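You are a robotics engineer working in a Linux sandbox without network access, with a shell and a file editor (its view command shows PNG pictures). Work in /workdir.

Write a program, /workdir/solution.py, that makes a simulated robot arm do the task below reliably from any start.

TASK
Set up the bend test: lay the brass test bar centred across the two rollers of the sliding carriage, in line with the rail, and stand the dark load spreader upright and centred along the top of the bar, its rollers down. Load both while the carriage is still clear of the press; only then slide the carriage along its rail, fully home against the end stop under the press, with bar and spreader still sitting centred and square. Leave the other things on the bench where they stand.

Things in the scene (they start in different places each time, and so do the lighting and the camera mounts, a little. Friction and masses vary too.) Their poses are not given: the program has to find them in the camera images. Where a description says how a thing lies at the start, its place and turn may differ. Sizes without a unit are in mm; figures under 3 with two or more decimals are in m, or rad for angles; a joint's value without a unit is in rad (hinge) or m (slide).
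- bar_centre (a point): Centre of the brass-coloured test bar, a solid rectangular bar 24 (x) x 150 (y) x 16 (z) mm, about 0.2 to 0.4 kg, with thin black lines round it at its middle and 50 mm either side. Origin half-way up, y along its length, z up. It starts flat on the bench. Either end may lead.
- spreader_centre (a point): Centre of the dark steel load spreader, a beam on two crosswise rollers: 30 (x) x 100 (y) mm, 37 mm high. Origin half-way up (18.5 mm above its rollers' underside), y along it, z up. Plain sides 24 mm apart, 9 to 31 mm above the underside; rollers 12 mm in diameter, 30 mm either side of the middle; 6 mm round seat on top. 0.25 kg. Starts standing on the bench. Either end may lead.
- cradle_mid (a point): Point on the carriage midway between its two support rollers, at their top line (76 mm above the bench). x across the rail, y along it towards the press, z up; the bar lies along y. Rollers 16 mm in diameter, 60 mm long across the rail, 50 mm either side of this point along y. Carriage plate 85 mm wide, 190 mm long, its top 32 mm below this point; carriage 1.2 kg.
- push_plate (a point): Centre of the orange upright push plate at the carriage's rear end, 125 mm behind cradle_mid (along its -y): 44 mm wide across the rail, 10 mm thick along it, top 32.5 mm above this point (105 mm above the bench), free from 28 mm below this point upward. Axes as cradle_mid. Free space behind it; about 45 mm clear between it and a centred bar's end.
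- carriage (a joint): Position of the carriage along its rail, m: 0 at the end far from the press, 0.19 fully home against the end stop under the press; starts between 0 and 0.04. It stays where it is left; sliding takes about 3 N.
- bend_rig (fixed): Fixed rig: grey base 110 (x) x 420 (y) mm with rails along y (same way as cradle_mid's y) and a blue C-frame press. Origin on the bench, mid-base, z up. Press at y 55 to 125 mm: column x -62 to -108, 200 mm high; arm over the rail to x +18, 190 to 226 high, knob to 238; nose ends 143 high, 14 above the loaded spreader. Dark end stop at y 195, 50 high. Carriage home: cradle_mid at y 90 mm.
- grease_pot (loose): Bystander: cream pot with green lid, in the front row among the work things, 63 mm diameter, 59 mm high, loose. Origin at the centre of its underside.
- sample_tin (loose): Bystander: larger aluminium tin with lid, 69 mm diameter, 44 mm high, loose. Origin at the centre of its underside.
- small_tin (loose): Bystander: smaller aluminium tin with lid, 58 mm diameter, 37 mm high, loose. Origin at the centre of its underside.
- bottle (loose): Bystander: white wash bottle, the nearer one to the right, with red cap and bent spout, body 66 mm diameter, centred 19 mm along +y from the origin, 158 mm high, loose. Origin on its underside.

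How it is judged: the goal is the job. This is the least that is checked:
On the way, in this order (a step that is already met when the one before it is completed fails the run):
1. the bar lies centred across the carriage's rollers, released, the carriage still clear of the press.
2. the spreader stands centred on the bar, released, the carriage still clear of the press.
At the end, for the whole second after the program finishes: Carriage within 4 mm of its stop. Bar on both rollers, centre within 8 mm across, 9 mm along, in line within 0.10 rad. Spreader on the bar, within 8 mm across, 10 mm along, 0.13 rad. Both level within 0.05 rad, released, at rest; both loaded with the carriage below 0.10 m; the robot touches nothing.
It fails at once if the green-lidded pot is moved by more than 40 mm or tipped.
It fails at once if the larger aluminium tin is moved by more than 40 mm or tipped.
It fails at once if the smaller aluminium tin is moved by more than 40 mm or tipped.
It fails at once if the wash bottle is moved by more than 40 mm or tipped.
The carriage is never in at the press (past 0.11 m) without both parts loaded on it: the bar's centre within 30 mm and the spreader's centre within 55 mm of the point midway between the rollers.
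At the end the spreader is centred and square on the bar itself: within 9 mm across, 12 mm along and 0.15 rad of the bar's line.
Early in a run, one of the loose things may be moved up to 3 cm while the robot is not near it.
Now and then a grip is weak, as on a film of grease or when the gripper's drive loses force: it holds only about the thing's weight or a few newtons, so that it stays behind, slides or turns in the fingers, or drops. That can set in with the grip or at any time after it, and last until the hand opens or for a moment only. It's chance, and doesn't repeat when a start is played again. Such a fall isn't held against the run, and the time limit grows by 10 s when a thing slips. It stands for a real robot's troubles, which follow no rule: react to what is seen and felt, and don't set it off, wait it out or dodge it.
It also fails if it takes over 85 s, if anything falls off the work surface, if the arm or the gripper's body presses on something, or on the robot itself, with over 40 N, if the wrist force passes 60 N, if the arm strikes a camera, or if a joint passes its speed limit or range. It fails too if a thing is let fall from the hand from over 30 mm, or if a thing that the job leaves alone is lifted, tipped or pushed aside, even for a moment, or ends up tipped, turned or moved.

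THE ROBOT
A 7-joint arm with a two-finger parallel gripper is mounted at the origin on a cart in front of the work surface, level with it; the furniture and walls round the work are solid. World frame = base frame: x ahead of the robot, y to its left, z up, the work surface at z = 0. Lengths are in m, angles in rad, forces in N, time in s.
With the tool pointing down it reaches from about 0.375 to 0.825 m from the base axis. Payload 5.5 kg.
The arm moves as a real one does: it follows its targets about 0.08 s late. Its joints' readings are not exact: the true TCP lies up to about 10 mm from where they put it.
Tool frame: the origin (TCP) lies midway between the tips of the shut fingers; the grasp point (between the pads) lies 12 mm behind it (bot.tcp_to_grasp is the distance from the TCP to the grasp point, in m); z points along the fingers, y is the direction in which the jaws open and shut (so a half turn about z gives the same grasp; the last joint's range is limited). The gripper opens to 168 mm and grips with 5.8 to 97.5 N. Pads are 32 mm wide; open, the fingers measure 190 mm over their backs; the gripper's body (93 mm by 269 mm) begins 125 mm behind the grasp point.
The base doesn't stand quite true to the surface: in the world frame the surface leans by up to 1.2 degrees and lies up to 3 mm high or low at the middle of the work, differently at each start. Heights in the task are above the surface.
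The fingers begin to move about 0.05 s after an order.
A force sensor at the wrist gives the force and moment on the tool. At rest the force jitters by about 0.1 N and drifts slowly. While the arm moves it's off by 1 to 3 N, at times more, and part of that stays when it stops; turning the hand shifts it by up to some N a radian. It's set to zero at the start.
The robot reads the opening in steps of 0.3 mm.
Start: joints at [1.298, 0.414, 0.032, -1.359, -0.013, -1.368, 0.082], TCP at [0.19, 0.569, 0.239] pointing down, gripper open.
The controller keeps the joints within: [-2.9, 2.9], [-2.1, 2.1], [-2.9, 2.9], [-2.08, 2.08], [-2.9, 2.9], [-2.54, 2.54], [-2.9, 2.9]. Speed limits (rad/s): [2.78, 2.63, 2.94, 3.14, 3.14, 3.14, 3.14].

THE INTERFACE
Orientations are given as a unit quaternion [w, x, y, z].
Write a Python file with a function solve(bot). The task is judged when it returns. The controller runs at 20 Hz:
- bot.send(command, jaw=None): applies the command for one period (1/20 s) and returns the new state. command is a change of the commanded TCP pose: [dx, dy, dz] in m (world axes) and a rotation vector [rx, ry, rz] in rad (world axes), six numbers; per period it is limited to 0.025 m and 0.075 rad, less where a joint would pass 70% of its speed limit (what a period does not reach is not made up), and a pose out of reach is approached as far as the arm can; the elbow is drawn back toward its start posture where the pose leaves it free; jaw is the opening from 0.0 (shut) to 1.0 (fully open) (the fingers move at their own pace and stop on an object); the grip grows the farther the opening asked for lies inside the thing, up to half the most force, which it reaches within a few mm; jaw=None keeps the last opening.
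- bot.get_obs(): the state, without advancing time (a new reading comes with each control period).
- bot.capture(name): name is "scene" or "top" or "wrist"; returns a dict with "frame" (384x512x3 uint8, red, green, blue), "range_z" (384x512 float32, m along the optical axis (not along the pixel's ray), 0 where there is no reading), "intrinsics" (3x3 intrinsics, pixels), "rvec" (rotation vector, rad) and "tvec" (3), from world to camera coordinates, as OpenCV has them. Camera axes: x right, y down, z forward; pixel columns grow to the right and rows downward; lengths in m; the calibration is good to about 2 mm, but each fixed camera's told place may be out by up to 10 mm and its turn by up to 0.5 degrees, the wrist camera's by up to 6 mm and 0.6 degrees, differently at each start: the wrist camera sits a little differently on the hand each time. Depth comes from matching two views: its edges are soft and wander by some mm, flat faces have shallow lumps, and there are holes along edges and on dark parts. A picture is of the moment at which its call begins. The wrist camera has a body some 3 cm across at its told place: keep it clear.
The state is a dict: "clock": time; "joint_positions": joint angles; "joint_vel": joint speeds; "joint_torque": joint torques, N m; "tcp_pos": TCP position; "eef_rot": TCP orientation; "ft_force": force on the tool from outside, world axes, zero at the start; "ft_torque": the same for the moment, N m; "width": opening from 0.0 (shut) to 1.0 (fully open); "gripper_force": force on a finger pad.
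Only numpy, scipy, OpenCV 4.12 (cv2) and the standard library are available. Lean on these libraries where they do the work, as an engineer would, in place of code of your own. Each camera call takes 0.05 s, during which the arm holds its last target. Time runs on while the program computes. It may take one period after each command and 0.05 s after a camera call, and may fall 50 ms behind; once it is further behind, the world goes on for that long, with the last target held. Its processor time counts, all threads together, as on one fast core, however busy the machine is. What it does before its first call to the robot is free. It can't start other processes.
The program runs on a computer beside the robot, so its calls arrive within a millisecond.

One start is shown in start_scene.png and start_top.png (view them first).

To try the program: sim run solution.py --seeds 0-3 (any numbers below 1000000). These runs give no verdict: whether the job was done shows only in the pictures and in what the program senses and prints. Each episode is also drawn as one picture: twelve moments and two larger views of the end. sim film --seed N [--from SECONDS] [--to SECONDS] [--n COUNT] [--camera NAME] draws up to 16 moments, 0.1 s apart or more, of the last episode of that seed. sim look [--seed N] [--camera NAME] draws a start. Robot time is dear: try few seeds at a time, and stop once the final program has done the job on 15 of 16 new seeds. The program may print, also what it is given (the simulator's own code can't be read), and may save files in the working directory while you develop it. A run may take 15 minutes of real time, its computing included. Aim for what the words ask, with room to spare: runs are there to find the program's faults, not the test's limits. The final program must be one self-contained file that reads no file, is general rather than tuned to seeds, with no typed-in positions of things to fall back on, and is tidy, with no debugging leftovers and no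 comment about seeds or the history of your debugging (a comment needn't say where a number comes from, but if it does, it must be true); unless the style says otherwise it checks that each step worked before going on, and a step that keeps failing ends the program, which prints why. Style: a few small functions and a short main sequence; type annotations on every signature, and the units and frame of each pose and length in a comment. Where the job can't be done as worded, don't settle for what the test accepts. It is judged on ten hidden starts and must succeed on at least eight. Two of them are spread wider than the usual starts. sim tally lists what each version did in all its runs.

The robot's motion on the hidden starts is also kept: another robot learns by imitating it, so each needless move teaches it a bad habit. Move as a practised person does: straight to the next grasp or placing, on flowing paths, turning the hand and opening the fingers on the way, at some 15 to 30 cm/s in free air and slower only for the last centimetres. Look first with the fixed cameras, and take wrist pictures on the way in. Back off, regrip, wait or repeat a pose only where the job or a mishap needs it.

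View /workdir/start_scene.png

View /workdir/start_top.png

```bash
cd /workdir; ls -la; sim --help; sim run --help; sim look --help; sim film --help; nproc; python3 -V
```

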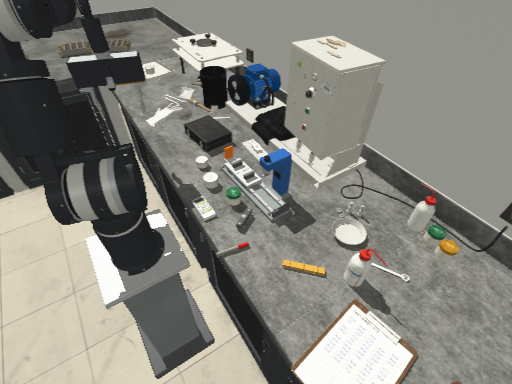

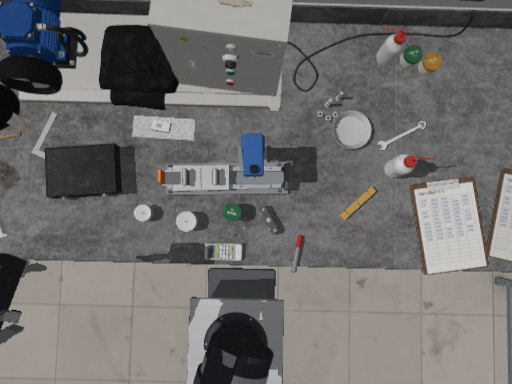

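```text
total 556
drwxr-xr-x  3 agent agent   4096 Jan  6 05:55 .
drwxr-xr-x 23 root  root    4096 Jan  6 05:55 ..
drwxr-xr-x  2 agent agent   4096 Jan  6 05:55 pics
-rw-r--r--  1 agent agent 287549 Jan  1  1970 start_scene.png
-rw-r--r--  1 agent agent 265247 Jan  1  1970 start_top.png
usage: sim [-h] {run,look,film,tally} ...

positional arguments:
  {run,look,film,tally}

options:
  -h, --help            show this help message and exit
usage: sim run [-h] [--seeds SEEDS] [--film] program

positional arguments:
  program

options:
  -h, --help     show this help message and exit
  --seeds SEEDS
  --film
usage: sim look [-h] [--seed SEED] [--camera CAMERA]

options:
  -h, --help       show this help message and exit
  --seed SEED
  --camera CAMERA
usage: sim film [-h] [--seed SEED] [--from START] [--to STOP] [--n N]
                [--camera CAMERA]

options:
  -h, --help       show this help message and exit
  --seed SEED
  --from START
  --to STOP
  --n N
  --camera CAMERA
4
Python 3.13.15
```

```bash
cd /workdir; mkdir -p data; cat > grab.py <<'E'
import numpy as np, pickle, time, os
def solve(bot):
    o=bot.get_obs(); print(o, bot.tcp_to_grasp, [a for a in dir(bot)])
    d={n:bot.capture(n) for n in ("scene","top","wrist")}
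    d['obs']=o
    k=len(os.listdir('data'))
    pickle.dump(d,open(f'data/s{k}.pkl','wb'))
    for n in ("scene","top","wrist"): print(n,d[n]['intrinsics'],d[n]['rvec'],d[n]['tvec'])
E
sim run grab.py --seeds 0-5; ls data pics; python3 -c "import matplotlib; print('mpl')"
```

```text
seed 0: ran (1.45 s)
  peaks (forces smoothed over 0.04 s; joint_speed as a share of its limit): {'wrist_N': 0.05, 'joint_speed': 0.0}
  printed:
    {'clock': 0.0, 'joint_positions': array([ 1.2984991 ,  0.41456768,  0.03215417, -1.35975171, -0.01312296,
           -1.36840383,  0.08150233]), 'joint_vel': array([-0.00157567, -0.00053333, -0.00128144,  0.00025944,  0.00076969,
            0.00212807,  0.00031305]), 'joint_torque': array([-1.06169218e-01, -7.03733523e+01, -3.73813460e+00,  3.53970144e+01,
           -2.22021185e+00,  7.66530841e-03,  4.42871232e-02]), 'tcp_pos': array([0.18962239, 0.56897981, 0.23800106]), 'eef_rot': array([ 2.62430212e-04,  8.11232449e-01,  5.84723608e-01, -3.82524569e-04]), 'ft_force': array([0., 0., 0.]), 'ft_torque': array([-0.00150987, -0.00097664, -0.00227108]), 'gripper_force': 0.0, 'width': 1.0006381202290076} 0.0115 ['Unreachable', '__class__', '__delattr__', '__dict__', '__dir__', '__doc__', '__eq__', '__format__', '__ge__', '__getattribute__', '__getstate__', '__gt__', '__hash__', '__init__', '__init_subclass__', '__le__', '__lt__', '__module__', '__ne__', '__new__', '__reduce__', '__reduce_ex__', '__repr__', '__setattr__', '__sizeof__', '__str__', '__subclasshook__', '__weakref__', 'capture', 'get_obs', 'send', 'tcp_to_grasp']
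    scene [[289.7140314    0.         255.14963012]
     [  0.         289.7140314  191.44896445]
     [  0.           0.           1.        ]] [ 2.27161587 -0.72218623  0.24888512] [-0.42909475  0.21749661  1.11459512]
    top [[403.85620133   0.         253.34684642]
     [  0.         403.85620133 197.12015478]
     [  0.           0.           1.        ]] [ 2.17937502 -2.18050714  0.06800464] [-0.0389596   0.51045978  1.35725501]
    wrist [[428.31765169   0.         255.84322288]
     [  0.         428.31765169 190.46209028]
     [  0.           0.           1.        ]] [-2.90797432  0.47204369  0.04651376] [0.01827794 0.56333212 0.59786292]
seed 1: ran (1.45 s)
  peaks (forces smoothed over 0.04 s; joint_speed as a share of its limit): {'wrist_N': 0.09, 'joint_speed': 0.0}
  printed:
    {'clock': 0.0, 'joint_positions': array([ 1.29851166,  0.41455282,  0.03215543, -1.35975633, -0.01311916,
           -1.36840703,  0.08149943]), 'joint_vel': array([-1.37575131e-03, -1.65405736e-05,  1.77598814e-03,  1.24928234e-03,
            1.10233565e-03,  1.38932567e-03,  6.86172333e-04]), 'joint_torque': array([-1.26612137e+00, -8.77978479e+01, -3.97507489e+00,  2.93015586e+01,
           -1.83099003e+00,  1.23807441e-01,  4.34098144e-02]), 'tcp_pos': array([0.18961239, 0.56898053, 0.2380078 ]), 'eef_rot': array([ 2.58711507e-04,  8.11227801e-01,  5.84730060e-01, -3.81062636e-04]), 'ft_force': array([0., 0., 0.]), 'ft_torque': array([ 0.00224112, -0.00512759,  0.00151705]), 'gripper_force': 0.0, 'width': 1.0006381202290076} 0.0115 ['Unreachable', '__class__', '__delattr__', '__dict__', '__dir__', '__doc__', '__eq__', '__format__', '__ge__', '__getattribute__', '__getstate__', '__gt__', '__hash__', '__init__', '__init_subclass__', '__le__', '__lt__', '__module__', '__ne__', '__new__', '__reduce__', '__reduce_ex__', '__repr__', '__setattr__', '__sizeof__', '__str__', '__subclasshook__', '__weakref__', 'capture', 'get_obs', 'send', 'tcp_to_grasp']
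    scene [[289.7140314    0.         255.14963012]
     [  0.         289.7140314  191.44896445]
     [  0.           0.           1.        ]] [ 2.28965092 -0.71090325  0.26255542] [-0.45144876  0.23772038  1.09163332]
    top [[403.85620133   0.         253.34684642]
     [  0.         403.85620133 197.12015478]
     [  0.           0.           1.        ]] [ 2.18667268 -2.22866471  0.04028546] [-0.04281128  0.47290444  1.36621791]
    wrist [[428.31765169   0.         255.84322288]
     [  0.         428.31765169 190.46209028]
     [  0.           0.           1.        ]] [-2.90798362  0.47202448  0.04651778] [0.01828365 0.56332707 0.59787757]
seed 2: ran (1.45 s)
  peaks (forces smoothed over 0.04 s; joint_speed as a share of its limit): {'wrist_N': 0.13, 'joint_speed': 0.0}
  printed:
    {'clock': 0.0, 'joint_positions': array([ 1.29850034,  0.41456619,  0.03215205, -1.3597519 , -0.01312535,
           -1.36839672,  0.08150046]), 'joint_vel': array([ 0.00095232,  0.00047999,  0.00100397, -0.00150902,  0.00068983,
            0.00069403,  0.00017199]), 'joint_torque': array([ 1.68578003e-01, -8.99021426e+01, -3.72158984e+00,  3.53580850e+01,
           -2.18199021e+00, -1.12701523e-02, -7.74176582e-03]), 'tcp_pos': array([0.18962459, 0.56898236, 0.23800212]), 'eef_rot': array([ 2.60942713e-04,  8.11231968e-01,  5.84724280e-01, -3.78284918e-04]), 'ft_force': array([0., 0., 0.]), 'ft_torque': array([ 0.00056442,  0.00294461, -0.00160375]), 'gripper_force': 0.0, 'width': 1.0006381202290076} 0.0115 ['Unreachable', '__class__', '__delattr__', '__dict__', '__dir__', '__doc__', '__eq__', '__format__', '__ge__', '__getattribute__', '__getstate__', '__gt__', '__hash__', '__init__', '__init_subclass__', '__le__', '__lt__', '__module__', '__ne__', '__new__', '__reduce__', '__reduce_ex__', '__repr__', '__setattr__', '__sizeof__', '__str__', '__subclasshook__', '__weakref__', 'capture', 'get_obs', 'send', 'tcp_to_grasp']
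    scene [[289.7140314    0.         255.14963012]
     [  0.         289.7140314  191.44896445]
     [  0.           0.           1.        ]] [ 2.28183794 -0.6906584   0.27665449] [-0.43895607  0.20174145  1.11125022]
    top [[403.85620133   0.         253.34684642]
     [  0.         403.85620133 197.12015478]
     [  0.           0.           1.        ]] [ 2.14038247 -2.20721209  0.06119165] [-0.03546354  0.49700634  1.37954778]
    wrist [[428.31765169   0.         255.84322288]
     [  0.         428.31765169 190.46209028]
     [  0.           0.           1.        ]] [-2.90797812  0.4720493   0.04651191] [0.01828814 0.56331638 0.59787879]
seed 3: ran (1.45 s)
  peaks (forces smoothed over 0.04 s; joint_speed as a share of its limit): {'wrist_N': 0.03, 'joint_speed': 0.0}
  printed:
    {'clock': 0.0, 'joint_positions': array([ 1.29848735,  0.414569  ,  0.03214225, -1.35975207, -0.0131261 ,
           -1.36840054,  0.08150073]), 'joint_vel': array([ 0.00013495,  0.00081938, -0.00029458, -0.00058684,  0.00013157,
           -0.00129091,  0.00012547]), 'joint_torque': array([ 1.39890912e+00, -7.03557364e+01, -3.09748468e+00,  3.53472766e+01,
           -1.65079331e+00,  3.80937996e-02,  5.35606951e-02]), 'tcp_pos': array([0.18963704, 0.56897516, 0.23800093]), 'eef_rot': array([ 2.64933822e-04,  8.11238425e-01,  5.84715318e-01, -3.79437776e-04]), 'ft_force': array([0., 0., 0.]), 'ft_torque': array([-0.00149156, -0.00207354, -0.00317081]), 'gripper_force': 0.0, 'width': 1.0006381202290076} 0.0115 ['Unreachable', '__class__', '__delattr__', '__dict__', '__dir__', '__doc__', '__eq__', '__format__', '__ge__', '__getattribute__', '__getstate__', '__gt__', '__hash__', '__init__', '__init_subclass__', '__le__', '__lt__', '__module__', '__ne__', '__new__', '__reduce__', '__reduce_ex__', '__repr__', '__setattr__', '__sizeof__', '__str__', '__subclasshook__', '__weakref__', 'capture', 'get_obs', 'send', 'tcp_to_grasp']
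    scene [[289.7140314    0.         255.14963012]
     [  0.         289.7140314  191.44896445]
     [  0.           0.           1.        ]] [ 2.29545344 -0.63229546  0.30643859] [-0.43792015  0.19800807  1.09914824]
    top [[403.85620133   0.         253.34684642]
     [  0.         403.85620133 197.12015478]
     [  0.           0.           1.        ]] [ 2.16595832 -2.19329049  0.07554983] [-0.04962173  0.4881011   1.37004921]
    wrist [[428.31765169   0.         255.84322288]
     [  0.         428.31765169 190.46209028]
     [  0.           0.           1.        ]] [-2.90796867  0.47207526  0.04650347] [0.0182758  0.56332598 0.59786889]
seed 4: ran (1.45 s)
  peaks (forces smoothed over 0.04 s; joint_speed as a share of its limit): {'wrist_N': 0.04, 'joint_speed': 0.0}
  printed:
    {'clock': 0.0, 'joint_positions': array([ 1.29850872,  0.41455754,  0.0321538 , -1.35975377, -0.01311988,
           -1.36840871,  0.0814973 ]), 'joint_vel': array([-0.00050614, -0.00069238, -0.00068333,  0.00046695,  0.00060378,
           -0.00062345, -0.00014063]), 'joint_torque': array([-9.05556238e-01, -6.90124395e+01, -3.86269145e+00,  2.92660486e+01,
           -1.85214076e+00,  1.79436637e-01, -1.93143665e-02]), 'tcp_pos': array([0.18961527, 0.56897961, 0.23800614]), 'eef_rot': array([ 2.60423728e-04,  8.11228442e-01,  5.84729169e-01, -3.82137664e-04]), 'ft_force': array([0., 0., 0.]), 'ft_torque': array([ 0.00588952, -0.0042301 ,  0.00632467]), 'gripper_force': 0.0, 'width': 1.0006381202290076} 0.0115 ['Unreachable', '__class__', '__delattr__', '__dict__', '__dir__', '__doc__', '__eq__', '__format__', '__ge__', '__getattribute__', '__getstate__', '__gt__', '__hash__', '__init__', '__init_subclass__', '__le__', '__lt__', '__module__', '__ne__', '__new__', '__reduce__', '__reduce_ex__', '__repr__', '__setattr__', '__sizeof__', '__str__', '__subclasshook__', '__weakref__', 'capture', 'get_obs', 'send', 'tcp_to_grasp']
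    scene [[289.7140314    0.         255.14963012]
     [  0.         289.7140314  191.44896445]
     [  0.           0.           1.        ]] [ 2.3233374  -0.7116092   0.26187511] [-0.44387908  0.21790815  1.1172776 ]
    top [[403.85620133   0.         253.34684642]
     [  0.         403.85620133 197.12015478]
     [  0.           0.           1.        ]] [ 2.15556875 -2.23268472  0.08096382] [-0.04193749  0.51239055  1.3482589 ]
    wrist [[428.31765169   0.         255.84322288]
     [  0.         428.31765169 190.46209028]
     [  0.           0.           1.        ]] [-2.9079773   0.47203121  0.04651572] [0.01828025 0.56332941 0.59787956]
seed 5: ran (1.45 s)
  peaks (forces smoothed over 0.04 s; joint_speed as a share of its limit): {'wrist_N': 0.04, 'joint_speed': 0.0}
  printed:
    {'clock': 0.0, 'joint_positions': array([ 1.2985016 ,  0.41457151,  0.03215363, -1.35975693, -0.01312132,
           -1.36839978,  0.08149701]), 'joint_vel': array([-0.00076826, -0.0014929 ,  0.00043719, -0.00056952,  0.00050454,
           -0.00099287, -0.00115833]), 'joint_torque': array([-7.61420420e-02, -7.08884513e+01, -3.83707841e+00,  2.89315673e+01,
           -2.24724395e+00, -3.77478796e-02,  6.38212911e-02]), 'tcp_pos': array([0.18962019, 0.56897901, 0.23799658]), 'eef_rot': array([ 2.63476248e-04,  8.11230385e-01,  5.84726471e-01, -3.84926333e-04]), 'ft_force': array([0., 0., 0.]), 'ft_torque': array([-0.00049773,  0.00133227,  0.00213564]), 'gripper_force': 0.0, 'width': 1.0006381202290076} 0.0115 ['Unreachable', '__class__', '__delattr__', '__dict__', '__dir__', '__doc__', '__eq__', '__format__', '__ge__', '__getattribute__', '__getstate__', '__gt__', '__hash__', '__init__', '__init_subclass__', '__le__', '__lt__', '__module__', '__ne__', '__new__', '__reduce__', '__reduce_ex__', '__repr__', '__setattr__', '__sizeof__', '__str__', '__subclasshook__', '__weakref__', 'capture', 'get_obs', 'send', 'tcp_to_grasp']
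    scene [[289.7140314    0.         255.14963012]
     [  0.         289.7140314  191.44896445]
     [  0.           0.           1.        ]] [ 2.25273359 -0.72643236  0.27623305] [-0.44272522  0.25212169  1.07834132]
    top [[403.85620133   0.         253.34684642]
     [  0.         403.85620133 197.12015478]
     [  0.           0.           1.        ]] [ 2.14804975 -2.19838047  0.07298657] [-0.04388825  0.49867479  1.36970403]
    wrist [[428.31765169   0.         255.84322288]
     [  0.         428.31765169 190.46209028]
     [  0.           0.           1.        ]] [-2.90797138  0.4720411   0.0465153 ] [0.01828758 0.56331447 0.59787113]
6 run
data:
s0.pkl
s1.pkl
s2.pkl
s3.pkl
s4.pkl
s5.pkl

pics:
Traceback (most recent call last):
  File "<string>", line 1, in <module>
    import matplotlib; print('mpl')
    ^^^^^^^^^^^^^^^^^
ModuleNotFoundError: No module named 'matplotlib'
```

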